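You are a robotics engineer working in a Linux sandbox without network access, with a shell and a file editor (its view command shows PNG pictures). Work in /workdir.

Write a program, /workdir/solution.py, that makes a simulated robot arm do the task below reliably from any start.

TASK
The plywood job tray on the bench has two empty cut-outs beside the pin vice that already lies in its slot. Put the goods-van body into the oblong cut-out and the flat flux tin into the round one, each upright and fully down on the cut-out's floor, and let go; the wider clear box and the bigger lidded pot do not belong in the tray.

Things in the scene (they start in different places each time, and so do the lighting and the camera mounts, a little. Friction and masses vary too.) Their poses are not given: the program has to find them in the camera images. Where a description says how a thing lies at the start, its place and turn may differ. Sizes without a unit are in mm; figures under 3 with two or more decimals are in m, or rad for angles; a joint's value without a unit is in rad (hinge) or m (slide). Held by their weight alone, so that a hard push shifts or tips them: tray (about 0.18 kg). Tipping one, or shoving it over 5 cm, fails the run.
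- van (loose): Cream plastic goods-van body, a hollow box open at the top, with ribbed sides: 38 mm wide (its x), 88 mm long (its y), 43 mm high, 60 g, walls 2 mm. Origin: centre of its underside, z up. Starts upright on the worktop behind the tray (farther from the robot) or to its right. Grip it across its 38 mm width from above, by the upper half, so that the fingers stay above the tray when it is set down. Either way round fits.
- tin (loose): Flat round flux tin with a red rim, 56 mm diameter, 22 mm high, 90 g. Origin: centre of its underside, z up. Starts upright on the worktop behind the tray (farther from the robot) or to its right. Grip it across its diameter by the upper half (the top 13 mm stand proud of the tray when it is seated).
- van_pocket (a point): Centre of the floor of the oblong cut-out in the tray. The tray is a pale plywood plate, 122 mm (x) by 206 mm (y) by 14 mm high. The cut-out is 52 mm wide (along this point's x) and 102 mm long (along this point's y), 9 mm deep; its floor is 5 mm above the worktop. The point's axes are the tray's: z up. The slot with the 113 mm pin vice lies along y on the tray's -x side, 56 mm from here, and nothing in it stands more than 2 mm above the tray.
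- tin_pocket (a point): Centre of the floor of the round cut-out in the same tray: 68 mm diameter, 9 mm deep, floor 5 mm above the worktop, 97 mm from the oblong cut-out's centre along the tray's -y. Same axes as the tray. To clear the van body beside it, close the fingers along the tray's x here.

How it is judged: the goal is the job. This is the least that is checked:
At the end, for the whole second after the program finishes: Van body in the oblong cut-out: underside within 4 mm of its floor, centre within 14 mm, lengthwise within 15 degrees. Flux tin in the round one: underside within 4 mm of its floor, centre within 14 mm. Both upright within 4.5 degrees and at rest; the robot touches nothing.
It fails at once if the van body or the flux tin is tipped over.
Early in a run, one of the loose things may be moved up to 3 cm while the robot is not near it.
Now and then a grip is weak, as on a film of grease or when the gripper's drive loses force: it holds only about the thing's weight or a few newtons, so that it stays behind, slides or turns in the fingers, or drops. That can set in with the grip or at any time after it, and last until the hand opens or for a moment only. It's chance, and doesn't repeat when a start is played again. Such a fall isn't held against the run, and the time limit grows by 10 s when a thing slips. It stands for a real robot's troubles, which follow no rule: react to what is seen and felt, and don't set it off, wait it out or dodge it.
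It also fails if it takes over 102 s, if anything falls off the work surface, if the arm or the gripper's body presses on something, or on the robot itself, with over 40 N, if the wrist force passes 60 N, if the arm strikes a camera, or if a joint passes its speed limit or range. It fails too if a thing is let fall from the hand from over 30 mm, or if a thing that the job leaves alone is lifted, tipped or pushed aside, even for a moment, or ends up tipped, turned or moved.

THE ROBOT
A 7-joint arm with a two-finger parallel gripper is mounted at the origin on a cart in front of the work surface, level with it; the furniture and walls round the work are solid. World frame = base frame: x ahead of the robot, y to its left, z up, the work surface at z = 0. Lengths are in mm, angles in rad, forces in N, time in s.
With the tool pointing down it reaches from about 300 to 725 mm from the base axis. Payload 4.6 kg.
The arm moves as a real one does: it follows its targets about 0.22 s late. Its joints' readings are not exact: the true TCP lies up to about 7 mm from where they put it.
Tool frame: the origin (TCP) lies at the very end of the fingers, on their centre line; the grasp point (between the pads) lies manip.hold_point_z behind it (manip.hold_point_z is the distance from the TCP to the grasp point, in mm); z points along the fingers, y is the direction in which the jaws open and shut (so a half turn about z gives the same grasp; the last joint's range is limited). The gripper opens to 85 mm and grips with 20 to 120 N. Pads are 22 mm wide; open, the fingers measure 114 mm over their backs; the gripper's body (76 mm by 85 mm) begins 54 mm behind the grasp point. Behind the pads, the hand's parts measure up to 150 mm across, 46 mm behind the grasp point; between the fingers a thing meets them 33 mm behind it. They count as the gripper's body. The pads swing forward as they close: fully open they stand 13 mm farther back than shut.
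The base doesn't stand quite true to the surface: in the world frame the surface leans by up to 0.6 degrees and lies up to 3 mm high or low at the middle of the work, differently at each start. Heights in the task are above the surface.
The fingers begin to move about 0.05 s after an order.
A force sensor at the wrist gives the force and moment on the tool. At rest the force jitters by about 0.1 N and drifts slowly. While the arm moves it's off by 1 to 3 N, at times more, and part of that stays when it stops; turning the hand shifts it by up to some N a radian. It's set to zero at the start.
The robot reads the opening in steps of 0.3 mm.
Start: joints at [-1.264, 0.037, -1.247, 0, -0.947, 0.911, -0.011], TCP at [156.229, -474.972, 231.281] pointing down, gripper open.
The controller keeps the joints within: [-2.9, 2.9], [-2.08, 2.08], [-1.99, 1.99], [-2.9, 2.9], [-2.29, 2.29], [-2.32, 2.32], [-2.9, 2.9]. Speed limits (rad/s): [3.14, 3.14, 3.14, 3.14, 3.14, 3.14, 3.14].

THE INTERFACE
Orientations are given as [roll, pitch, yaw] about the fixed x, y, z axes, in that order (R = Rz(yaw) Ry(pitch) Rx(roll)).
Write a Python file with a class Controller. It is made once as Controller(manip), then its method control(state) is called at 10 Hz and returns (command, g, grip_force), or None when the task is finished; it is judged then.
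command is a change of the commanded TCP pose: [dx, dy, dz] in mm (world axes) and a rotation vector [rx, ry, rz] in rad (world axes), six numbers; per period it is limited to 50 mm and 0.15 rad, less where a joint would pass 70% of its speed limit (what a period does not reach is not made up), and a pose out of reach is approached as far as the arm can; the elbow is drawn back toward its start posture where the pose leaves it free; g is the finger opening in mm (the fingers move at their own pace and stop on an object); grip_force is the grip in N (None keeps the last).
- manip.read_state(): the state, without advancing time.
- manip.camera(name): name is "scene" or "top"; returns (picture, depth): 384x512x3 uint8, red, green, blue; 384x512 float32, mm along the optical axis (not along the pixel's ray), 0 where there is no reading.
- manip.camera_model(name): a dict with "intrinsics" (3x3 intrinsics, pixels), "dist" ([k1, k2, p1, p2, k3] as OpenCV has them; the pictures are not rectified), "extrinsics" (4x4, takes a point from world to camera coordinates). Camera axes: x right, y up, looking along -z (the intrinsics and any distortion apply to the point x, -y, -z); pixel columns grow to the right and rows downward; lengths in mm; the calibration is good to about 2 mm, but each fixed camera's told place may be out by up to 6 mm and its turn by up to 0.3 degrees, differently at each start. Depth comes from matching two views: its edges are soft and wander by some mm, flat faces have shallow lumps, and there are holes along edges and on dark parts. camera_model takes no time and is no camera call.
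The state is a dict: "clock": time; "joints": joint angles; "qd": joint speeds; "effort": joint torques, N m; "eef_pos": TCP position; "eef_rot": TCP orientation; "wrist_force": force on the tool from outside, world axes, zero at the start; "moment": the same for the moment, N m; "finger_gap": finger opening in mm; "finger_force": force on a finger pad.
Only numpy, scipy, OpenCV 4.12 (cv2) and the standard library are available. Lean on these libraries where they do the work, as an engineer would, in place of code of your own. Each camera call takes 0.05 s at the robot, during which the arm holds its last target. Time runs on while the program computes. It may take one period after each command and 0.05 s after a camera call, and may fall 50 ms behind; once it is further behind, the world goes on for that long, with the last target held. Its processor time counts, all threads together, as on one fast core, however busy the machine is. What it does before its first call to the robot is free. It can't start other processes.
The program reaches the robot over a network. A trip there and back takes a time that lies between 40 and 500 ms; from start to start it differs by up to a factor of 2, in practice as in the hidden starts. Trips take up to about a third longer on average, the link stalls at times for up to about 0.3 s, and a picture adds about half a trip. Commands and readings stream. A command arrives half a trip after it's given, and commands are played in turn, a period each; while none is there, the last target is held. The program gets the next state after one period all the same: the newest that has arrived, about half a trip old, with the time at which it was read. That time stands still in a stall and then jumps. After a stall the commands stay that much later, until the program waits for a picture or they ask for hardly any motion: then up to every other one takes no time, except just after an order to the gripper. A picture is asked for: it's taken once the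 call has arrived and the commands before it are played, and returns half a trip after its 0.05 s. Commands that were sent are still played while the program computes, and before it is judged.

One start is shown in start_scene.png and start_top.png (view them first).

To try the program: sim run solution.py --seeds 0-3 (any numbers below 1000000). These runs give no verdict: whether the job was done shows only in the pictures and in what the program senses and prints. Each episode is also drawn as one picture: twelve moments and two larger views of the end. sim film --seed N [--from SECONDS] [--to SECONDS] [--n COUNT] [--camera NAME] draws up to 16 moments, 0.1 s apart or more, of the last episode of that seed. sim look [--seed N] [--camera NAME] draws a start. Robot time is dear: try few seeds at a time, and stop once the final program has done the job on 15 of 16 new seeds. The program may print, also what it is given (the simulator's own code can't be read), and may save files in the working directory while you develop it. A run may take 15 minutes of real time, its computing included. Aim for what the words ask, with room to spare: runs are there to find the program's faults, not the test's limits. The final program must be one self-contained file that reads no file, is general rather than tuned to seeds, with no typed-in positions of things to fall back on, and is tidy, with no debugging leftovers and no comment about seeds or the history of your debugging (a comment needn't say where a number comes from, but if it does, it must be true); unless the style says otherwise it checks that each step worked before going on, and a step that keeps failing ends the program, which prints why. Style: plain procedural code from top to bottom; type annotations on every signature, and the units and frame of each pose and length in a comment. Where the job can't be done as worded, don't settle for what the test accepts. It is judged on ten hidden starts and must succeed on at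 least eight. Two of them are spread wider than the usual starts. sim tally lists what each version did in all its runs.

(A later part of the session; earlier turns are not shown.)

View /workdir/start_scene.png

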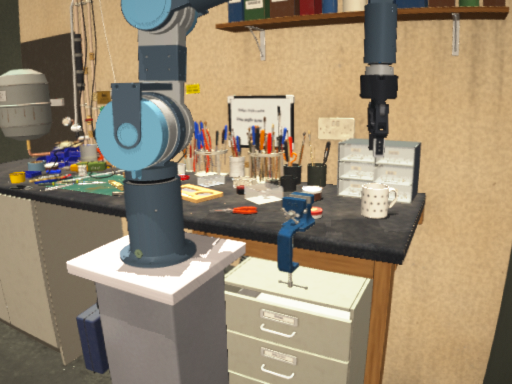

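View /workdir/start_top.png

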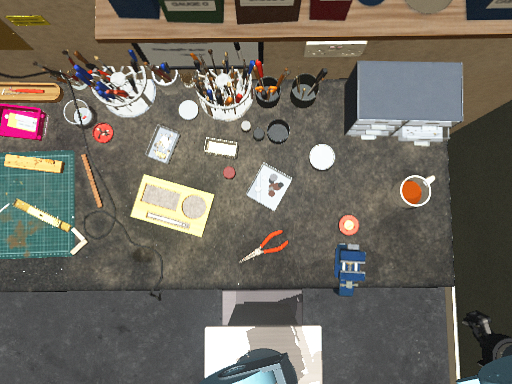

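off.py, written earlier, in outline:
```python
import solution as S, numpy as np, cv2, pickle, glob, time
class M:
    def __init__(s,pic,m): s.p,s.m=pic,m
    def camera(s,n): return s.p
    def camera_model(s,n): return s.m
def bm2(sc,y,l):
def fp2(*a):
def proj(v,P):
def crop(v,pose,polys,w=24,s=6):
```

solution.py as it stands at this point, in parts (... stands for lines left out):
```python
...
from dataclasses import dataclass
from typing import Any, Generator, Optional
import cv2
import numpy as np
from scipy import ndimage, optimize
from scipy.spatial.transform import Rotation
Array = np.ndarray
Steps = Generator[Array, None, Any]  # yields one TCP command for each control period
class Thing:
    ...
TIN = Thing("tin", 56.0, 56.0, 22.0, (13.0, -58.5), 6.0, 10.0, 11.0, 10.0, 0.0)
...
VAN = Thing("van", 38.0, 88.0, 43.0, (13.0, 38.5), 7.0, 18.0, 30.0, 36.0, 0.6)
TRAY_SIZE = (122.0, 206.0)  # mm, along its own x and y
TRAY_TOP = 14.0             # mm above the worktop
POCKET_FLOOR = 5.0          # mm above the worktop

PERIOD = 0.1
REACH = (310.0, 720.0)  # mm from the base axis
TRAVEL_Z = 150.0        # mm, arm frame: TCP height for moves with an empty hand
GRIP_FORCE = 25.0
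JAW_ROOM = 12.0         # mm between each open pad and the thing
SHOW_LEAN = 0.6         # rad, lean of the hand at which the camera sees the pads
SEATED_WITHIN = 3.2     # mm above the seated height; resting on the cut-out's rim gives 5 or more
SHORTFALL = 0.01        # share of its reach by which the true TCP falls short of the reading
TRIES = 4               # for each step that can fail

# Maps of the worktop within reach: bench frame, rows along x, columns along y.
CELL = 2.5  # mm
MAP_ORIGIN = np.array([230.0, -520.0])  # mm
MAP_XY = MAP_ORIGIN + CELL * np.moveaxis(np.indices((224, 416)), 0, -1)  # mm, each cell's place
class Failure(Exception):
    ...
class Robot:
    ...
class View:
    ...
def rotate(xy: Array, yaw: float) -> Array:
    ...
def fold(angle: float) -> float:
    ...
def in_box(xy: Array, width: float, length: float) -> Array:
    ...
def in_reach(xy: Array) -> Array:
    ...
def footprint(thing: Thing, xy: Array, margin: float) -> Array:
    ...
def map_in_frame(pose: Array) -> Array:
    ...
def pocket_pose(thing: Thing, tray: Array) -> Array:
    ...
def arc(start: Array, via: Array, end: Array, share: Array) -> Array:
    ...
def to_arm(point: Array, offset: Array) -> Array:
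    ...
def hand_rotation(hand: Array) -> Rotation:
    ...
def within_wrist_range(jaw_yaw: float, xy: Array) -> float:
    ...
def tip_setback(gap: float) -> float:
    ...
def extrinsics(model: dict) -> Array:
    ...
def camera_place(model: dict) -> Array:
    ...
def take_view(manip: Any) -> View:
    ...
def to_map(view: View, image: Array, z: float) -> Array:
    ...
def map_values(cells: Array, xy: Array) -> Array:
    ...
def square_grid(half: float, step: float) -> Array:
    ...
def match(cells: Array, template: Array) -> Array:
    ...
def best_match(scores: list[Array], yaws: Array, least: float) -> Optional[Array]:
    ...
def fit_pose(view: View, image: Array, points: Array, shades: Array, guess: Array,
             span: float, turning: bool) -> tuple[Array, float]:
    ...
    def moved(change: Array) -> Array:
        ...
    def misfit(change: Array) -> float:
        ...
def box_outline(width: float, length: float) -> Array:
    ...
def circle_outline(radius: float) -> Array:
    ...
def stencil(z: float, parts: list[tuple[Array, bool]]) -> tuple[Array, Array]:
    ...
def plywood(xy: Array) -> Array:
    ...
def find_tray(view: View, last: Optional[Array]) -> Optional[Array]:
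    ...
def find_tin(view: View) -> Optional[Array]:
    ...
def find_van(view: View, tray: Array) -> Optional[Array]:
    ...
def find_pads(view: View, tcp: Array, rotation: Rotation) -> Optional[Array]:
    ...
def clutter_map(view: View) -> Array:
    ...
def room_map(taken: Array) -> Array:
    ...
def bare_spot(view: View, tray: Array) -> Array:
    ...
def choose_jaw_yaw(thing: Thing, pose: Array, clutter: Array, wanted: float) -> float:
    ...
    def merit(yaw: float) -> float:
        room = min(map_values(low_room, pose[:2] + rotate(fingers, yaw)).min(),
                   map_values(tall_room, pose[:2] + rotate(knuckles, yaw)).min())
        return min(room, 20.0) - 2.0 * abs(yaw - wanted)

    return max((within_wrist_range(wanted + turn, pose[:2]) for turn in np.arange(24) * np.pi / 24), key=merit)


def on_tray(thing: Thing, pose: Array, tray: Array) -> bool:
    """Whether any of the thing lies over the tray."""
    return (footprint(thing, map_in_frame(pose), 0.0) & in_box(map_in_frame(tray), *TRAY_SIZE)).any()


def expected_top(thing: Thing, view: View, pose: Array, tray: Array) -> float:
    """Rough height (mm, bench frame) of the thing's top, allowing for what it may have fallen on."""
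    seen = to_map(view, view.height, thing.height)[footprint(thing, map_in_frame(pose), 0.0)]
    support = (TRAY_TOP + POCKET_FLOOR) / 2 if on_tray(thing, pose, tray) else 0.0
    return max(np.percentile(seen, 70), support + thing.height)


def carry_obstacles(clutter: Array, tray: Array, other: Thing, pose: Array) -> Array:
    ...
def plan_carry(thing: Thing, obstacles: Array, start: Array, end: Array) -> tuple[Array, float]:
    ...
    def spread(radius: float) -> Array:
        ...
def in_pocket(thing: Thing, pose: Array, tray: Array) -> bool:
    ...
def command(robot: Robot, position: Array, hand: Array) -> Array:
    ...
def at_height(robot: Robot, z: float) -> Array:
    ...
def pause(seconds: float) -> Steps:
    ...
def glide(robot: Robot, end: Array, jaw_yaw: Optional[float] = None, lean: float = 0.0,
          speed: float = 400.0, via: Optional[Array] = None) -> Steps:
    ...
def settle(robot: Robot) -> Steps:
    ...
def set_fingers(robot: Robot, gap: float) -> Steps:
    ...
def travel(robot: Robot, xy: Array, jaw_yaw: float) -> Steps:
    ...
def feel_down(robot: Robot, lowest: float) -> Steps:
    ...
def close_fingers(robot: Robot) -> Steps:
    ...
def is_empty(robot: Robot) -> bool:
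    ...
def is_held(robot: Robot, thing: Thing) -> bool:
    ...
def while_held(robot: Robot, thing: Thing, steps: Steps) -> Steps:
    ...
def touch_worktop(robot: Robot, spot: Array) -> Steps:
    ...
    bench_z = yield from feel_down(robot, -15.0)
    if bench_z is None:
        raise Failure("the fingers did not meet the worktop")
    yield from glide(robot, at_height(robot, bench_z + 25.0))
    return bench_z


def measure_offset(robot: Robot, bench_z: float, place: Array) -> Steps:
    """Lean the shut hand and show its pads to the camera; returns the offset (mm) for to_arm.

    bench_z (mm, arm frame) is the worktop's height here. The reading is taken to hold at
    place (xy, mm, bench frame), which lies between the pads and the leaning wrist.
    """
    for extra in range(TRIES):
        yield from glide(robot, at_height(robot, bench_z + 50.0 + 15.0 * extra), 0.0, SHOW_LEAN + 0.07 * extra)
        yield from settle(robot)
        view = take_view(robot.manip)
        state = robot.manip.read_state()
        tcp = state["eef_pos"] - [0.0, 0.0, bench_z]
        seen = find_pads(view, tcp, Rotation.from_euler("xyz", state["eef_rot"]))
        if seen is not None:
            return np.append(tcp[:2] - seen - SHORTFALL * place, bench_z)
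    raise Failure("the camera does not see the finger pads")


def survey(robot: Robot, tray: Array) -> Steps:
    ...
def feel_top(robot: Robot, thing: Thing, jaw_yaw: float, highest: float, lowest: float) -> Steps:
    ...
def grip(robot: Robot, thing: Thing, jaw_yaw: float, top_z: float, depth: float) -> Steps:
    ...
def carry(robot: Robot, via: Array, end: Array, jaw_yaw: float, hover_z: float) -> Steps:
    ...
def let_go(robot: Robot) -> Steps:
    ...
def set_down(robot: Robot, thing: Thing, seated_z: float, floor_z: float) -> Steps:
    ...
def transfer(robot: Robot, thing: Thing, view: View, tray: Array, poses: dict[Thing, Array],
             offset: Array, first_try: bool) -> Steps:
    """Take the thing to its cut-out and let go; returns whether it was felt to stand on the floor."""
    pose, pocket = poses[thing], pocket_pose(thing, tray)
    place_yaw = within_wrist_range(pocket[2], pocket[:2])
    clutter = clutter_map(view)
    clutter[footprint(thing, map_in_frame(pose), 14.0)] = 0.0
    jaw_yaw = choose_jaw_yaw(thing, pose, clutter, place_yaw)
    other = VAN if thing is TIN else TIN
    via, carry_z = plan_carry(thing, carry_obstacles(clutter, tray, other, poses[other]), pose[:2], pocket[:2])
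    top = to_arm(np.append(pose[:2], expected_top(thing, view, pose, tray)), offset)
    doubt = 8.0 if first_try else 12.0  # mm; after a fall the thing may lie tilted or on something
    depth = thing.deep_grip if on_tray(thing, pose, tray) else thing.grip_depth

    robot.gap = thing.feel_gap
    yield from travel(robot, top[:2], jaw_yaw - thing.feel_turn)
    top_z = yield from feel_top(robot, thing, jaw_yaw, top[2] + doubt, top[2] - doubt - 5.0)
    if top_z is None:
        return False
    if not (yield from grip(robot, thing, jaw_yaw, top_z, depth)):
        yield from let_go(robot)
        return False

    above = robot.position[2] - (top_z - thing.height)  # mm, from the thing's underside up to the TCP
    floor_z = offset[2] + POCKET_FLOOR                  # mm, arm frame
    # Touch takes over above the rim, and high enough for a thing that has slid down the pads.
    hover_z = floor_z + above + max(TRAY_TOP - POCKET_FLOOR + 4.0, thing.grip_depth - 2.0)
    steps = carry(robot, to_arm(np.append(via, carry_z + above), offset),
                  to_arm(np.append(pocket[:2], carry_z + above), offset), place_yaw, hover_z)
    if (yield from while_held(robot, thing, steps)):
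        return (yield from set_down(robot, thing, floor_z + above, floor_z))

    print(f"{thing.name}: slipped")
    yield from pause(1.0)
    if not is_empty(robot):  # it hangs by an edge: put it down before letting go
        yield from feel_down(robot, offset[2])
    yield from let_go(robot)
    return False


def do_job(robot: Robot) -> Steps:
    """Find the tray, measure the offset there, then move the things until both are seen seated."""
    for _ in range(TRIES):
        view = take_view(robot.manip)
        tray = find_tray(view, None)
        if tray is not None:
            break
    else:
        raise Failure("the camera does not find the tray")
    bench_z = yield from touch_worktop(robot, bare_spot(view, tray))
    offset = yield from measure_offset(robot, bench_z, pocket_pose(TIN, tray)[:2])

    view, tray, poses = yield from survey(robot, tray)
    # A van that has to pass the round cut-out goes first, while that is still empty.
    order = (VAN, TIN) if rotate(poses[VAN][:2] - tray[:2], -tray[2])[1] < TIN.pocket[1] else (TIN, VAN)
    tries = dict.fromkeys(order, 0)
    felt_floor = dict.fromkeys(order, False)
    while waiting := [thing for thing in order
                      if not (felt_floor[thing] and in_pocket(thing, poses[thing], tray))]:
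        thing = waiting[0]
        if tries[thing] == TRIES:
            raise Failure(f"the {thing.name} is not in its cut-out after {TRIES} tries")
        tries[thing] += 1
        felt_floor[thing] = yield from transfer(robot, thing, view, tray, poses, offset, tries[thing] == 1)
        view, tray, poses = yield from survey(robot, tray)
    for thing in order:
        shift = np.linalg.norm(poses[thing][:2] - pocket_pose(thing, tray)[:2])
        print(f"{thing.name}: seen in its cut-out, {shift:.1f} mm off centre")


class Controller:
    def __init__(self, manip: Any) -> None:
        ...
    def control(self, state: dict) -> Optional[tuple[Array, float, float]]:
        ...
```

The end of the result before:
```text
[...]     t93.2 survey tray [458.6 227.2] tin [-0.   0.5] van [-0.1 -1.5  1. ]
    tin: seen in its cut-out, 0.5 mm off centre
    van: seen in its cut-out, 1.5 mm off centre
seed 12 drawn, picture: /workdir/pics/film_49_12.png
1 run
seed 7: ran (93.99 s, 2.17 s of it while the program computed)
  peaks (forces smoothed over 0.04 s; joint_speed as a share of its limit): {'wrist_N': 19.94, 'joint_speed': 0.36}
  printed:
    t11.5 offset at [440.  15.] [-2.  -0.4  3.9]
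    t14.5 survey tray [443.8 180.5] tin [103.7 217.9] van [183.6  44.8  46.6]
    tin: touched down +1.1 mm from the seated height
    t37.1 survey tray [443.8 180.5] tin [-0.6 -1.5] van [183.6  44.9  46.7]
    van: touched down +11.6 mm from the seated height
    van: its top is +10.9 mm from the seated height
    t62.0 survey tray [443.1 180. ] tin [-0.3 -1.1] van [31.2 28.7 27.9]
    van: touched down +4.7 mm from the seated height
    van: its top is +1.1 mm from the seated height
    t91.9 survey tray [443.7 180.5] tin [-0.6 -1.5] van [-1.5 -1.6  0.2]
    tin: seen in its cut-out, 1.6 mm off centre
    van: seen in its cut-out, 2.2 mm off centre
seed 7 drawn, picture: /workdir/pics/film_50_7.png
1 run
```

```bash
cd /workdir; python3 - <<'E'
s=open('solution.py').read()
def R(a,b,n=1):
    global s
    assert s.count(a)==n,(a,s.count(a)); s=s.replace(a,b)
R("def measure_offset(robot: Robot, bench_z: float, place: Array)","def measure_offset(robot: Robot, bench_z: float)")
R('''    bench_z (mm, arm frame) is the worktop's height here. The reading is taken to hold at
    place (xy, mm, bench frame), which lies between the pads and the leaning wrist.
''','''    bench_z (mm, arm frame) is the worktop's height under the hand.
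''')
R('''            return np.append(tcp[:2] - seen - SHORTFALL * place, bench_z)''','''            # The reading suits an upright hand about halfway from the pads to the leaning wrist.
            place = seen + [0.0, 110.0]  # mm, bench frame
            return np.append(tcp[:2] - seen - SHORTFALL * place, bench_z)''')
R("measure_offset(robot, bench_z, pocket_pose(TIN, tray)[:2])","measure_offset(robot, bench_z)")
R("rim gives 5 or more","rim gives about 5 or more")
R("# share of its reach by which the true TCP falls short of the reading","# rough share of its reach by which the true TCP falls short of the reading")
R("def on_tray(","def lies_on_tray(");R("if on_tray(thing","if lies_on_tray(thing",2)
R("    offset = yield from measure_offset","    offset = yield from measure_offset")
R('''    """Take the thing to its cut-out and let go; returns whether it was felt to stand on the floor."""''','''    """Take the thing to its cut-out and let go; returns whether it was felt to stand on the floor.

    tray and poses are as seen in the view; offset (mm) is for to_arm.
    """''')
open('solution.py','w').write(s)
E
cat solution.py; awk 'length>115' solution.py
cat > v8.py <<'E'
from off import *
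from scipy.spatial.transform import Rotation as Ro
for f in sorted(glob.glob('data/r_*')+glob.glob('old/r_*.pkl')):
    L=pickle.load(open(f,'rb'));info.clear()
    i,t,q,x=L['pads'][0]; v=S.take_view(M(*L['pics'][i][:2])); S.find_pads(v,t,Ro.from_quat(q))
    i,tr,a,b=L['surv'][-1]; v=S.take_view(M(*L['pics'][i][:2])); S.find_tray(v,tr);S.find_tin(v);print(f,info)
E
python3 v8.py
```

```text
"""Put the flux tin and the goods-van body into their cut-outs in the job tray.

Places come from the top camera's picture, heights from touch. The camera and the
joint readings can disagree by more than the play in the cut-outs, so the arm first
shows its finger pads to the camera beside the tray to measure by how much. A thing counts
as seated once it has been felt to reach its cut-out's floor and is then seen there.

Lengths are in mm, angles in rad, forces in N, times in s. Frames:
  arm frame    the world frame as the joint readings give it; the TCP is moved in it.
  bench frame  the world frame as the top camera gives it, with z = 0 on the worktop.
  own frame    of a thing or the tray: origin at the centre of its underside, z up.
A "pose" is [x, y, yaw] of an own frame in the bench frame.
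"""
from dataclasses import dataclass
from typing import Any, Generator, Optional

import cv2
import numpy as np
from scipy import ndimage, optimize
from scipy.spatial.transform import Rotation

Array = np.ndarray
Steps = Generator[Array, None, Any]  # yields one TCP command for each control period


@dataclass(frozen=True)
class Thing:
    name: str
    width: float                 # mm, along its own x, the way the jaws close
    length: float                # mm, along its own y
    height: float                # mm
    pocket: tuple[float, float]  # mm, centre of its cut-out in the tray's own frame
    play: float                  # mm, room on each side of it in the cut-out
    grip_depth: float            # mm, fingertips below its top
    deep_grip: float             # mm, the same when it may lie tilted on the tray
    feel_gap: float              # mm, finger opening with which its top is felt for
    feel_turn: float             # rad, hand's turn from the grip while its top is felt for


TIN = Thing("tin", 56.0, 56.0, 22.0, (13.0, -58.5), 6.0, 10.0, 11.0, 10.0, 0.0)
# The van is open at the top, so the fingertips feel for it slantwise across both side walls.
VAN = Thing("van", 38.0, 88.0, 43.0, (13.0, 38.5), 7.0, 18.0, 30.0, 36.0, 0.6)

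TRAY_SIZE = (122.0, 206.0)  # mm, along its own x and y
TRAY_TOP = 14.0             # mm above the worktop
POCKET_FLOOR = 5.0          # mm above the worktop

PERIOD = 0.1
REACH = (310.0, 720.0)  # mm from the base axis
TRAVEL_Z = 150.0        # mm, arm frame: TCP height for moves with an empty hand
GRIP_FORCE = 25.0
JAW_ROOM = 12.0         # mm between each open pad and the thing
SHOW_LEAN = 0.6         # rad, lean of the hand at which the camera sees the pads
SEATED_WITHIN = 3.2     # mm above the seated height; resting on the cut-out's rim gives about 5 or more
SHORTFALL = 0.01        # rough share of its reach by which the true TCP falls short of the reading
TRIES = 4               # for each step that can fail

# Maps of the worktop within reach: bench frame, rows along x, columns along y.
CELL = 2.5  # mm
MAP_ORIGIN = np.array([230.0, -520.0])  # mm
MAP_XY = MAP_ORIGIN + CELL * np.moveaxis(np.indices((224, 416)), 0, -1)  # mm, each cell's place


class Failure(Exception):
    """The job can't go on; the message says why."""


@dataclass
class Robot:
    manip: Any
    state: dict
    position: Array  # mm, arm frame: commanded TCP
    hand: Array      # rad, arm frame: commanded [jaw yaw, lean], see hand_rotation
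    gap: float       # mm, commanded finger opening


@dataclass
class View:
    model: dict    # the top camera's calibration
    colour: Array  # picture, float RGB
    height: Array  # mm above the worktop, for each pixel of the picture


# ---------------------------------------------------------------- geometry

def rotate(xy: Array, yaw: float) -> Array:
    """Turn points [..., 2] (mm) by yaw about z."""
    cos, sin = np.cos(yaw), np.sin(yaw)
    return np.asarray(xy) @ np.array([[cos, sin], [-sin, cos]])


def fold(angle: float) -> float:
    """The angle within a quarter turn of zero that is the same but for half turns."""
    return (angle + np.pi / 2) % np.pi - np.pi / 2


def in_box(xy: Array, width: float, length: float) -> Array:
    """Which points [..., 2] (mm) lie in the centred rectangle with these x and y sizes."""
    return (np.abs(xy[..., 0]) < width / 2) & (np.abs(xy[..., 1]) < length / 2)


def in_reach(xy: Array) -> Array:
    """Which points [..., 2] (mm, bench frame) the downward tool reaches."""
    radius = np.linalg.norm(xy, axis=-1)
    return (radius > REACH[0]) & (radius < REACH[1])


def footprint(thing: Thing, xy: Array, margin: float) -> Array:
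    """Which points [..., 2] (mm, own frame) lie on the thing, grown by margin (mm)."""
    if thing is TIN:
        return np.linalg.norm(xy, axis=-1) < thing.width / 2 + margin
    return in_box(xy, thing.width + 2 * margin, thing.length + 2 * margin)


def map_in_frame(pose: Array) -> Array:
    """Each map cell's place (mm) in the own frame that has this pose."""
    return rotate(MAP_XY - pose[:2], -pose[2])


def pocket_pose(thing: Thing, tray: Array) -> Array:
    """Pose of the thing's cut-out, given the tray's pose."""
    return np.append(tray[:2] + rotate(thing.pocket, tray[2]), tray[2])


def arc(start: Array, via: Array, end: Array, share: Array) -> Array:
    """Points (mm) at the given shares, 0 to 1, along a curve that is drawn toward via."""
    return (1 - share) ** 2 * start + 2 * share * (1 - share) * via + share ** 2 * end


def to_arm(point: Array, offset: Array) -> Array:
    """A bench-frame point in the arm frame, given the measured offset (all xyz, mm)."""
    return point * [1 + SHORTFALL, 1 + SHORTFALL, 1] + offset


def hand_rotation(hand: Array) -> Rotation:
    """Downward tool whose jaws close along yaw hand[0], leaning left of that line by hand[1] (rad)."""
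    return Rotation.from_euler("xyz", [np.pi, hand[1], hand[0] + np.pi / 2])


def within_wrist_range(jaw_yaw: float, xy: Array) -> float:
    """The half turn of jaw_yaw that keeps the last joint clear of its limits at xy (mm, arm frame)."""
    middle = np.arctan2(xy[1], xy[0]) - 0.5
    return middle + fold(jaw_yaw - middle)


def tip_setback(gap: float) -> float:
    """How far (mm) the fingertips stand behind the TCP at this opening (mm)."""
    link, lean_in = 57.5, 5.7  # mm; a swinging link that gives 13 mm when fully open
    return float(np.sqrt(link ** 2 - lean_in ** 2) - np.sqrt(link ** 2 - (gap / 2 - lean_in) ** 2))


# ---------------------------------------------------------------- seeing

def extrinsics(model: dict) -> Array:
    """3x4 transform (mm) from the world to OpenCV's camera axes."""
    return np.diag([1.0, -1.0, -1.0]) @ model["extrinsics"][:3]


def camera_place(model: dict) -> Array:
    """The camera's place (mm, bench frame)."""
    return np.linalg.inv(model["extrinsics"])[:3, 3]


def take_view(manip: Any) -> View:
    """Take a top picture; its heights are measured from a plane fitted to the worktop."""
    picture, depth = manip.camera("top")
    model = manip.camera_model("top")
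    pixels = np.moveaxis(np.indices(depth.shape, dtype=np.float32)[::-1], 0, -1)
    rays = cv2.undistortPoints(pixels.reshape(-1, 1, 2), model["intrinsics"], model["dist"])
    seen = cv2.convertPointsToHomogeneous(rays)[:, 0] * depth.reshape(-1, 1)
    world = seen @ extrinsics(model)[:, :3] + camera_place(model)  # mm

    valid = depth.ravel() > 0
    basis = np.column_stack([world[:, :2], np.ones(len(world))])
    near = valid & in_reach(world[:, :2])
    height = world[:, 2]
    for band in (25.0, 10.0, 6.0):  # mm
        flat = near & (np.abs(height) < band)
        height = world[:, 2] - basis @ np.linalg.lstsq(basis[flat], world[flat, 2], rcond=None)[0]

    nearest = ndimage.distance_transform_edt(depth <= 0, return_distances=False, return_indices=True)
    height = height.reshape(depth.shape)[tuple(nearest)].astype(np.float32)
    return View(model, picture.astype(np.float32), cv2.GaussianBlur(height, (0, 0), 0.8))


def to_map(view: View, image: Array, z: float) -> Array:
    """Lay an image of the view onto the map, as true at height z (mm, bench frame)."""
    cell_to_world = [[0, CELL, MAP_ORIGIN[0]], [CELL, 0, MAP_ORIGIN[1]], [0, 0, z], [0, 0, 1]]
    to_cell = np.linalg.inv(extrinsics(view.model) @ cell_to_world)
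    lookup = cv2.initUndistortRectifyMap(view.model["intrinsics"], view.model["dist"], to_cell,
                                         np.eye(3), MAP_XY.shape[1::-1], cv2.CV_32FC1)
    return cv2.remap(image, *lookup, cv2.INTER_LINEAR, borderMode=cv2.BORDER_REPLICATE)


def map_values(cells: Array, xy: Array) -> Array:
    """A map's values at points [..., 2] (mm, bench frame)."""
    index = np.moveaxis((xy - MAP_ORIGIN) / CELL, -1, 0)
    return ndimage.map_coordinates(cells, index, order=1, mode="nearest")


def square_grid(half: float, step: float) -> Array:
    """Centred grid [n, n, 2] of points (mm) that reaches half (mm) each way."""
    count = int(half / step)
    return step * (np.moveaxis(np.indices((2 * count + 1,) * 2), 0, -1) - count)


def match(cells: Array, template: Array) -> Array:
    """Correlation, -1 to 1, of a square template centred on each cell of a map."""
    padded = cv2.copyMakeBorder(cells, *[len(template) // 2] * 4, cv2.BORDER_REPLICATE)
    return cv2.matchTemplate(padded, template.astype(np.float32), cv2.TM_CCOEFF_NORMED)


def best_match(scores: list[Array], yaws: Array, least: float) -> Optional[Array]:
    """Pose with the best of these score maps, one for each yaw; None if it's under least."""
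    stack = np.array(scores)
    turn, row, column = np.unravel_index(stack.argmax(), stack.shape)
    return np.append(MAP_XY[row, column], yaws[turn]) if stack.max() >= least else None


def fit_pose(view: View, image: Array, points: Array, shades: Array, guess: Array,
             span: float, turning: bool) -> tuple[Array, float]:
    """Pose near guess at which the image best shows these shades at these points.

    points [n, 3] are in mm in the own frame; the search reaches span (mm) each way and
    changes the yaw only if turning. Returns the pose and its correlation, -1 to 1.
    """
    camera = extrinsics(view.model)
    turn_vector = cv2.Rodrigues(camera[:, :3])[0]
    lever = np.linalg.norm(points[:, :2], axis=1).max()  # mm; puts yaw on the scale of x and y

    def moved(change: Array) -> Array:
        return guess + [change[0], change[1], change[2] / lever if turning else 0.0]

    def misfit(change: Array) -> float:
        pose = moved(change)
        world = np.column_stack([rotate(points[:, :2], pose[2]) + pose[:2], points[:, 2]])
        pixels = cv2.projectPoints(world, turn_vector, camera[:, 3], view.model["intrinsics"],
                                   view.model["dist"])[0][:, 0]
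        seen = ndimage.map_coordinates(image, pixels.T[::-1], order=1, mode="nearest")
        return -np.corrcoef(seen, shades)[0, 1] if seen.std() > 0 else 0.0

    ranges = [slice(-span, span + 0.1, 2.0)] * 2 + [slice(-2.0, 2.1, 2.0)] * turning
    start = optimize.brute(misfit, ranges, finish=None)
    simplex = np.vstack([start, start + np.eye(len(start))])
    best = optimize.minimize(misfit, start, method="Nelder-Mead",
                             options={"initial_simplex": simplex, "xatol": 0.1, "fatol": 1e-3})
    return moved(best.x), -best.fun


def box_outline(width: float, length: float) -> Array:
    """Points [n, 2] (mm) on the sides of a centred rectangle, short of its corners."""
    along, half = np.linspace(-0.42, 0.42, 24), np.full(24, 0.5)
    side, end = np.column_stack([half, along]), np.column_stack([along, half])
    return np.vstack([side, -side, end, -end]) * [width, length]


def circle_outline(radius: float) -> Array:
    """Points [n, 2] (mm) round a centred circle."""
    angles = np.linspace(0, 2 * np.pi, 36, endpoint=False)
    return radius * np.column_stack([np.cos(angles), np.sin(angles)])


def stencil(z: float, parts: list[tuple[Array, bool]]) -> tuple[Array, Array]:
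    """Join parts (xy points in mm, whether bright) at height z (mm) into points [n, 3] and shades [n]."""
    rows = np.array([[x, y, z, bright] for xy, bright in parts for x, y in xy])
    return rows[:, :3], rows[:, 3]


def plywood(xy: Array) -> Array:
    """Which points [..., 2] (mm, the tray's own frame) lie on the tray's top face."""
    slot = in_box(xy - [VAN.pocket[0] - 56.0, 0.0], 18.0, 123.0)
    pockets = footprint(VAN, xy - VAN.pocket, VAN.play) | footprint(TIN, xy - TIN.pocket, TIN.play)
    return in_box(xy, *TRAY_SIZE) & ~slot & ~pockets


def find_tray(view: View, last: Optional[Array]) -> Optional[Array]:
    """The tray's pose from its yellow face; it's sought near its last pose if there is one."""
    yellow = view.colour[..., 0] - view.colour[..., 2]
    cells, grid = to_map(view, yellow, TRAY_TOP), square_grid(125.0, CELL)
    yaws = np.arange(-np.pi, np.pi, 0.07) if last is None else last[2] + np.arange(-4, 5) * 0.05
    guess = best_match([match(cells, plywood(rotate(grid, -yaw))) for yaw in yaws], yaws, 0.5)
    if guess is None:
        return None
    points, shades = stencil(TRAY_TOP, [(box_outline(*np.add(TRAY_SIZE, 2 * outside)), outside < 0)
                                        for outside in (-3.5, -1.5, 1.5, 3.5)])
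    return fit_pose(view, yellow, points, shades, guess, 2.0, True)[0]


def find_tin(view: View) -> Optional[Array]:
    """The tin's pose from its red ring and pale middle."""
    red = np.clip(view.colour @ np.float32([1.0, -1.5, 0.5]), 0, None)
    middle, rim = 13.0, TIN.width / 2  # mm, the red ring's inner and outer radius
    radius = np.linalg.norm(square_grid(36.0, CELL), axis=-1)
    ring = match(to_map(view, red, TIN.height), (radius > middle) & (radius < rim))
    radius = np.linalg.norm(square_grid(20.0, CELL), axis=-1)
    pale = match(to_map(view, view.colour[..., 1], TIN.height), radius < middle)
    guess = best_match([np.minimum(ring, pale)], np.zeros(1), 0.6)
    if guess is None:
        return None
    points, shades = stencil(TIN.height, [(circle_outline(edge + beside), middle < edge + beside < rim)
                                          for edge in (middle, rim) for beside in (-2.0, 2.0)])
    return fit_pose(view, red, points, shades, guess, 2.0, False)[0]


def find_van(view: View, tray: Array) -> Optional[Array]:
    """The van's pose: roughly from its raised walls round a white floor, then from its rim."""
    grey = view.colour.mean(axis=2)
    yellow = np.clip(view.colour[..., 0] - view.colour[..., 2] - 25.0, 0, None)
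    shades = to_map(view, np.maximum(grey - 3.0 * yellow, np.median(grey)), 0.4 * VAN.height)
    # The tray's own relief is taken out, so that the van looks the same in it as beside it.
    on_tray = map_in_frame(tray)
    relief = POCKET_FLOOR * in_box(on_tray, *TRAY_SIZE) + (TRAY_TOP - POCKET_FLOOR) * plywood(on_tray)
    heights = to_map(view, view.height, 0.6 * VAN.height) - cv2.GaussianBlur(relief, (0, 0), 2.0)
    raised = np.clip(heights, 0.0, 20.0).astype(np.float32)
    yaws, scores = np.arange(-np.pi / 2, np.pi / 2, np.pi / 36), []
< truncated lines 316-514 >
...sition[2] < TRAVEL_Z:
        yield from glide(robot, at_height(robot, TRAVEL_Z))
    end = np.append(xy, TRAVEL_Z)
    via = (robot.position + end) / 2
    via[:2] *= max(1.0, (REACH[0] + 110.0) / np.linalg.norm(via[:2]))
    yield from glide(robot, end, jaw_yaw, via=via)


def feel_down(robot: Robot, lowest: float) -> Steps:
    """Creep down and stop at the first touch; returns its TCP height, or None at lowest (mm, arm frame).

    The target never leads the newest reading by much, which bounds the force
    however late the readings come.
    """
    step, lead, touch = 0.45, 1.8, 1.5  # mm for each period, mm, N
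    forces = []
    for _ in range(3):
        yield np.zeros(6)
        forces.append(robot.state["wrist_force"][2])
    for _ in range(200):
        z, force = robot.state["eef_pos"][2], robot.state["wrist_force"][2]
        if force > np.median(forces[-9:]) + touch:
            yield command(robot, at_height(robot, z + 1.5), robot.hand)
            yield command(robot, at_height(robot, z + 0.2), robot.hand)
            return z
        if z < lowest:
            break
        forces.append(force)
        yield command(robot, at_height(robot, max(robot.position[2] - step, z - lead)), robot.hand)
    return None


def close_fingers(robot: Robot) -> Steps:
    """Close the fingers and wait until they have stopped."""
    robot.gap = 0.0
    gaps = [robot.state["finger_gap"]]
    for _ in range(25):
        yield np.zeros(6)
        gaps.append(robot.state["finger_gap"])
        if gaps[-1] < gaps[0] - JAW_ROOM and np.ptp(gaps[-3:]) < 0.5:
            return


def is_empty(robot: Robot) -> bool:
    """Whether the fingers have shut on nothing."""
    return robot.state["finger_gap"] < 1.2


def is_held(robot: Robot, thing: Thing) -> bool:
    """Whether the closing fingers stand at the thing's width."""
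    return abs(robot.state["finger_gap"] - thing.width) < 5.0


def while_held(robot: Robot, thing: Thing, steps: Steps) -> Steps:
    """Play the steps for as long as the thing stays in the fingers; returns whether it did."""
    for change in steps:
        yield change
        if not is_held(robot, thing):
            return False
    return True


# ---------------------------------------------------------------- the job

def touch_worktop(robot: Robot, spot: Array) -> Steps:
    """Feel for the worktop at spot (xy, mm); returns its height (mm, arm frame)."""
    robot.gap = 0.0
    yield from travel(robot, spot, 0.0)
    yield from glide(robot, at_height(robot, 14.0))
    yield from settle(robot)
    bench_z = yield from feel_down(robot, -15.0)
    if bench_z is None:
        raise Failure("the fingers did not meet the worktop")
    yield from glide(robot, at_height(robot, bench_z + 25.0))
    return bench_z


def measure_offset(robot: Robot, bench_z: float) -> Steps:
    """Lean the shut hand and show its pads to the camera; returns the offset (mm) for to_arm.

    bench_z (mm, arm frame) is the worktop's height under the hand.
    """
    for extra in range(TRIES):
        yield from glide(robot, at_height(robot, bench_z + 50.0 + 15.0 * extra), 0.0, SHOW_LEAN + 0.07 * extra)
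        yield from settle(robot)
        view = take_view(robot.manip)
        state = robot.manip.read_state()
        tcp = state["eef_pos"] - [0.0, 0.0, bench_z]
        seen = find_pads(view, tcp, Rotation.from_euler("xyz", state["eef_rot"]))
        if seen is not None:
            # The reading suits an upright hand about halfway from the pads to the leaning wrist.
            place = seen + [0.0, 110.0]  # mm, bench frame
            return np.append(tcp[:2] - seen - SHORTFALL * place, bench_z)
    raise Failure("the camera does not see the finger pads")


def survey(robot: Robot, tray: Array) -> Steps:
    """Swing the arm out of the camera's way; returns the view, the tray's pose and each thing's pose."""
    bearing = np.arctan2(tray[1], tray[0]) + 0.65
    for extra in range(TRIES):
        yield from travel(robot, rotate([430.0, 0.0], bearing + 0.1 * extra), 0.0)
        yield from pause(0.2)
        view = take_view(robot.manip)
        found = {"tray": find_tray(view, tray), "tin": find_tin(view), "van": find_van(view, tray)}
        missing = [name for name, pose in found.items() if pose is None]
        if not missing:
            return view, found["tray"], {TIN: found["tin"], VAN: found["van"]}
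    raise Failure(f"the camera does not find an upright {' or '.join(missing)}")


def feel_top(robot: Robot, thing: Thing, jaw_yaw: float, highest: float, lowest: float) -> Steps:
    """Height of the top of the thing under the hand, sought from highest to lowest (mm, arm frame), or None."""
    robot.gap = thing.feel_gap
    yield from glide(robot, at_height(robot, highest), jaw_yaw - thing.feel_turn)
    yield from set_fingers(robot, thing.feel_gap)
    yield from settle(robot)
    touch_z = yield from feel_down(robot, lowest)
    if touch_z is None:
        print(f"{thing.name}: its top was not felt where it was expected")
        return None
    top_z = touch_z + tip_setback(thing.feel_gap)
    yield from glide(robot, at_height(robot, top_z + 5.0))
    return top_z


def grip(robot: Robot, thing: Thing, jaw_yaw: float, top_z: float, depth: float) -> Steps:
    """Grip the thing with the fingertips depth (mm) below its top at top_z (mm, arm frame).

    Returns whether it's held.
    """
    open_gap = thing.width + 2 * JAW_ROOM
    robot.gap = open_gap
    yield from glide(robot, robot.position, jaw_yaw)
    yield from set_fingers(robot, open_gap)
    level_z = top_z - tip_setback(open_gap)  # the TCP with the open fingertips level with the top
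    yield from glide(robot, at_height(robot, level_z + 1.5), speed=60.0)
    yield from settle(robot)
    if (yield from feel_down(robot, level_z - 1.0)) is not None:
        print(f"{thing.name}: an open finger came down on something")
        return False
    yield from glide(robot, at_height(robot, top_z - depth - tip_setback(thing.width)), speed=60.0)
    yield from settle(robot)

    # A thing that leans on an edge jams askew between the pads. Closing off centre, to one
    # side and then the other, pushes it off that edge.
    centre = robot.position
    nudges = [8.0, -8.0, 0.0]  # mm, along the jaws
    for _ in range(TRIES):
        yield from close_fingers(robot)
        gap, force = robot.state["finger_gap"], robot.state["finger_force"]
        askew = gap > thing.width + 1.2
        if is_held(robot, thing) and not askew and force > 0.6 * GRIP_FORCE:
            return True
        print(f"{thing.name}: poor grip, {force:.0f} N at {gap:.1f} mm")
        if gap < thing.width / 2 or not nudges:
            break
        yield from set_fingers(robot, open_gap)
        if askew:
            yield from glide(robot, centre + np.append(rotate([nudges.pop(0), 0.0], jaw_yaw), 0.0))
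            yield from settle(robot)
    return False


def carry(robot: Robot, via: Array, end: Array, jaw_yaw: float, hover_z: float) -> Steps:
    """Lift to the height of end, follow the arc there and sink to hover_z (all mm, arm frame)."""
    yield from glide(robot, at_height(robot, max(end[2], robot.position[2] + 15.0)), speed=100.0)
    yield from settle(robot)
    yield from glide(robot, end, jaw_yaw, speed=250.0, via=via)
    yield from glide(robot, at_height(robot, hover_z), speed=60.0)
    yield from settle(robot)


def let_go(robot: Robot) -> Steps:
    """Open the fingers if anything may be between them, and draw them up clear."""
    if not is_empty(robot):
        yield from set_fingers(robot, min(robot.state["finger_gap"] + 2 * JAW_ROOM, 84.0))
    yield from glide(robot, at_height(robot, robot.position[2] + 45.0), speed=150.0)


def set_down(robot: Robot, thing: Thing, seated_z: float, floor_z: float) -> Steps:
    """Lower the held thing by touch and let go; returns whether it's felt to stand on the floor.

    seated_z is the TCP's height with the thing seated, floor_z the floor's (mm, arm frame).
    """
    touch_z = yield from feel_down(robot, seated_z - 4.0)
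    yield from pause(0.2)
    held = is_held(robot, thing)
    yield from let_go(robot)
    if touch_z is not None and held:
        print(f"{thing.name}: touched down {touch_z - seated_z:+.1f} mm from the seated height")
        if touch_z < seated_z + SEATED_WITHIN:
            return True

    # Either it met the rim or it had shifted in the fingers; the height of its top tells which.
    yield from settle(robot)
    seated_top = floor_z + thing.height
    top_z = yield from feel_top(robot, thing, robot.hand[0], seated_top + 13.0, seated_top - 4.0)
    if top_z is None:
        return False
    print(f"{thing.name}: its top is {top_z - seated_top:+.1f} mm from the seated height")
    return top_z < seated_top + SEATED_WITHIN


def transfer(robot: Robot, thing: Thing, view: View, tray: Array, poses: dict[Thing, Array],
             offset: Array, first_try: bool) -> Steps:
    """Take the thing to its cut-out and let go; returns whether it was felt to stand on the floor.

    tray and poses are as seen in the view; offset (mm) is for to_arm.
    """
    pose, pocket = poses[thing], pocket_pose(thing, tray)
    place_yaw = within_wrist_range(pocket[2], pocket[:2])
    clutter = clutter_map(view)
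    clutter[footprint(thing, map_in_frame(pose), 14.0)] = 0.0
    jaw_yaw = choose_jaw_yaw(thing, pose, clutter, place_yaw)
    other = VAN if thing is TIN else TIN
    via, carry_z = plan_carry(thing, carry_obstacles(clutter, tray, other, poses[other]), pose[:2], pocket[:2])
    top = to_arm(np.append(pose[:2], expected_top(thing, view, pose, tray)), offset)
    doubt = 8.0 if first_try else 12.0  # mm; after a fall the thing may lie tilted or on something
    depth = thing.deep_grip if lies_on_tray(thing, pose, tray) else thing.grip_depth

    robot.gap = thing.feel_gap
    yield from travel(robot, top[:2], jaw_yaw - thing.feel_turn)
    top_z = yield from feel_top(robot, thing, jaw_yaw, top[2] + doubt, top[2] - doubt - 5.0)
    if top_z is None:
        return False
    if not (yield from grip(robot, thing, jaw_yaw, top_z, depth)):
        yield from let_go(robot)
        return False

    above = robot.position[2] - (top_z - thing.height)  # mm, from the thing's underside up to the TCP
    floor_z = offset[2] + POCKET_FLOOR                  # mm, arm frame
    # Touch takes over above the rim, and high enough for a thing that has slid down the pads.
    hover_z = floor_z + above + max(TRAY_TOP - POCKET_FLOOR + 4.0, thing.grip_depth - 2.0)
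    steps = carry(robot, to_arm(np.append(via, carry_z + above), offset),
                  to_arm(np.append(pocket[:2], carry_z + above), offset), place_yaw, hover_z)
    if (yield from while_held(robot, thing, steps)):
        return (yield from set_down(robot, thing, floor_z + above, floor_z))

    print(f"{thing.name}: slipped")
    yield from pause(1.0)
    if not is_empty(robot):  # it hangs by an edge: put it down before letting go
        yield from feel_down(robot, offset[2])
    yield from let_go(robot)
    return False


def do_job(robot: Robot) -> Steps:
    """Find the tray, measure the offset there, then move the things until both are seen seated."""
    for _ in range(TRIES):
        view = take_view(robot.manip)
        tray = find_tray(view, None)
        if tray is not None:
            break
    else:
        raise Failure("the camera does not find the tray")
    bench_z = yield from touch_worktop(robot, bare_spot(view, tray))
    offset = yield from measure_offset(robot, bench_z)

    view, tray, poses = yield from survey(robot, tray)
    # A van that has to pass the round cut-out goes first, while that is still empty.
    order = (VAN, TIN) if rotate(poses[VAN][:2] - tray[:2], -tray[2])[1] < TIN.pocket[1] else (TIN, VAN)
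    tries = dict.fromkeys(order, 0)
    felt_floor = dict.fromkeys(order, False)
    while waiting := [thing for thing in order
                      if not (felt_floor[thing] and in_pocket(thing, poses[thing], tray))]:
        thing = waiting[0]
        if tries[thing] == TRIES:
            raise Failure(f"the {thing.name} is not in its cut-out after {TRIES} tries")
        tries[thing] += 1
        felt_floor[thing] = yield from transfer(robot, thing, view, tray, poses, offset, tries[thing] == 1)
        view, tray, poses = yield from survey(robot, tray)
    for thing in order:
        shift = np.linalg.norm(poses[thing][:2] - pocket_pose(thing, tray)[:2])
        print(f"{thing.name}: seen in its cut-out, {shift:.1f} mm off centre")


class Controller:
    def __init__(self, manip: Any) -> None:
        state = manip.read_state()
        hand = np.array([state["eef_rot"][2] - np.pi / 2, 0.0])
        self.robot = Robot(manip, state, np.array(state["eef_pos"]), hand, 85.0)
        self.steps = do_job(self.robot)

    def control(self, state: dict) -> Optional[tuple[Array, float, float]]:
        self.robot.state = state
        try:
            return next(self.steps), self.robot.gap, GRIP_FORCE
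        except StopIteration:
            return None
        except Failure as failure:
            print(f"stopped: {failure}")
            return None
data/r_1266_5015.pkl ['f0.91 d[-3.6  2.1]', 'm0.76/0.41', 'f0.82 d[0.6 1.3]', 'm0.93/0.43', 'f0.96 d[0.2 0.1]']
data/r_1552_5191.pkl ['f0.76 d[-12.1  -2.3]', 'm0.80/0.43', 'f0.91 d[-0.3  0.9]', 'm0.94/0.46', 'f0.97 d[0.3 0.4]']
data/r_268_4958.pkl ['f0.89 d[-2.5 -0.8]', 'm0.75/0.42', 'f0.79 d[1.2 0.6]', 'm0.92/0.40', 'f0.97 d[-1.2 -0.8]']
data/r_3595_4947.pkl ['f0.89 d[-0.2  0.8]', 'm0.79/0.44', 'f0.82 d[-1.1  0.2]', 'm0.94/0.43', 'f0.95 d[ 0.8 -0.1]']
data/r_62_5074.pkl ['f0.89 d[-3.9  3.4]', 'm0.78/0.43', 'f0.87 d[ 1.1 -0.3]', 'm0.90/0.39', 'f0.96 d[-1.1  0.5]']
old/r_-327_4982.pkl ['f0.87 d[-3.6 -2.8]', 'm0.74/0.39', 'f0.84 d[0.  0.4]', 'm0.95/0.40', 'f0.95 d[-0.2 -0. ]']
old/r_1266_5015.pkl ['f0.91 d[-3.6  2.1]', 'm0.75/0.40', 'f0.84 d[ 1. -1.]', 'm0.93/0.42', 'f0.96 d[ 0.6 -0.8]']
old/r_2245_5111.pkl ['f0.88 d[-5.1 -1.5]', 'm0.65/0.37', 'f0.77 d[-0.2 -0.7]', 'm0.91/0.41', 'f0.94 d[-1.1  1. ]']
old/r_2314_4860.pkl ['f0.88 d[-8.3  6.1]', 'm0.81/0.42', 'f0.91 d[ 0.1 -0.8]', 'm0.93/0.39', 'f0.96 d[-0.1  0.4]']
old/r_2436_4987.pkl ['f0.89 d[-4.4 -4.9]', 'm0.70/0.40', 'f0.77 d[ 0.2 -1.1]', 'm0.95/0.41', 'f0.96 d[-0.4 -0.1]']
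old/r_2570_5076.pkl ['f0.88 d[-5.3  0.3]', 'm0.69/0.35', 'f0.86 d[-0.1 -0.3]', 'm0.93/0.41', 'f0.95 d[-0.8 -0. ]']
old/r_2640_5230.pkl ['f0.90 d[-9.1  1.6]', 'm0.75/0.40', 'f0.89 d[-0.7  1.3]', 'm0.94/0.39', 'f0.95 d[-0.4  0. ]']
old/r_268_4958.pkl ['f0.89 d[-2.4 -0.8]', 'm0.75/0.42', 'f0.80 d[1.2 0.5]', 'm0.92/0.41', 'f0.97 d[-1.2 -0.5]']
old/r_2961_5104.pkl ['f0.87 d[2.8 1.6]', 'm0.80/0.44', 'f0.88 d[0.3 0.4]', 'm0.93/0.39', 'f0.96 d[0.  0.6]']
old/r_2995_5194.pkl ['f0.90 d[-0.6  0.5]', 'm0.73/0.42', 'f0.78 d[-0.9 -0.9]', 'm0.92/0.41', 'f0.95 d[-1.  -0.1]']
old/r_3383_5025.pkl ['f0.89 d[0.3 1.2]', 'm0.73/0.39', 'f0.74 d[1.1 1.2]', 'm0.92/0.43', 'f0.96 d[-1.1 -0.8]']
```

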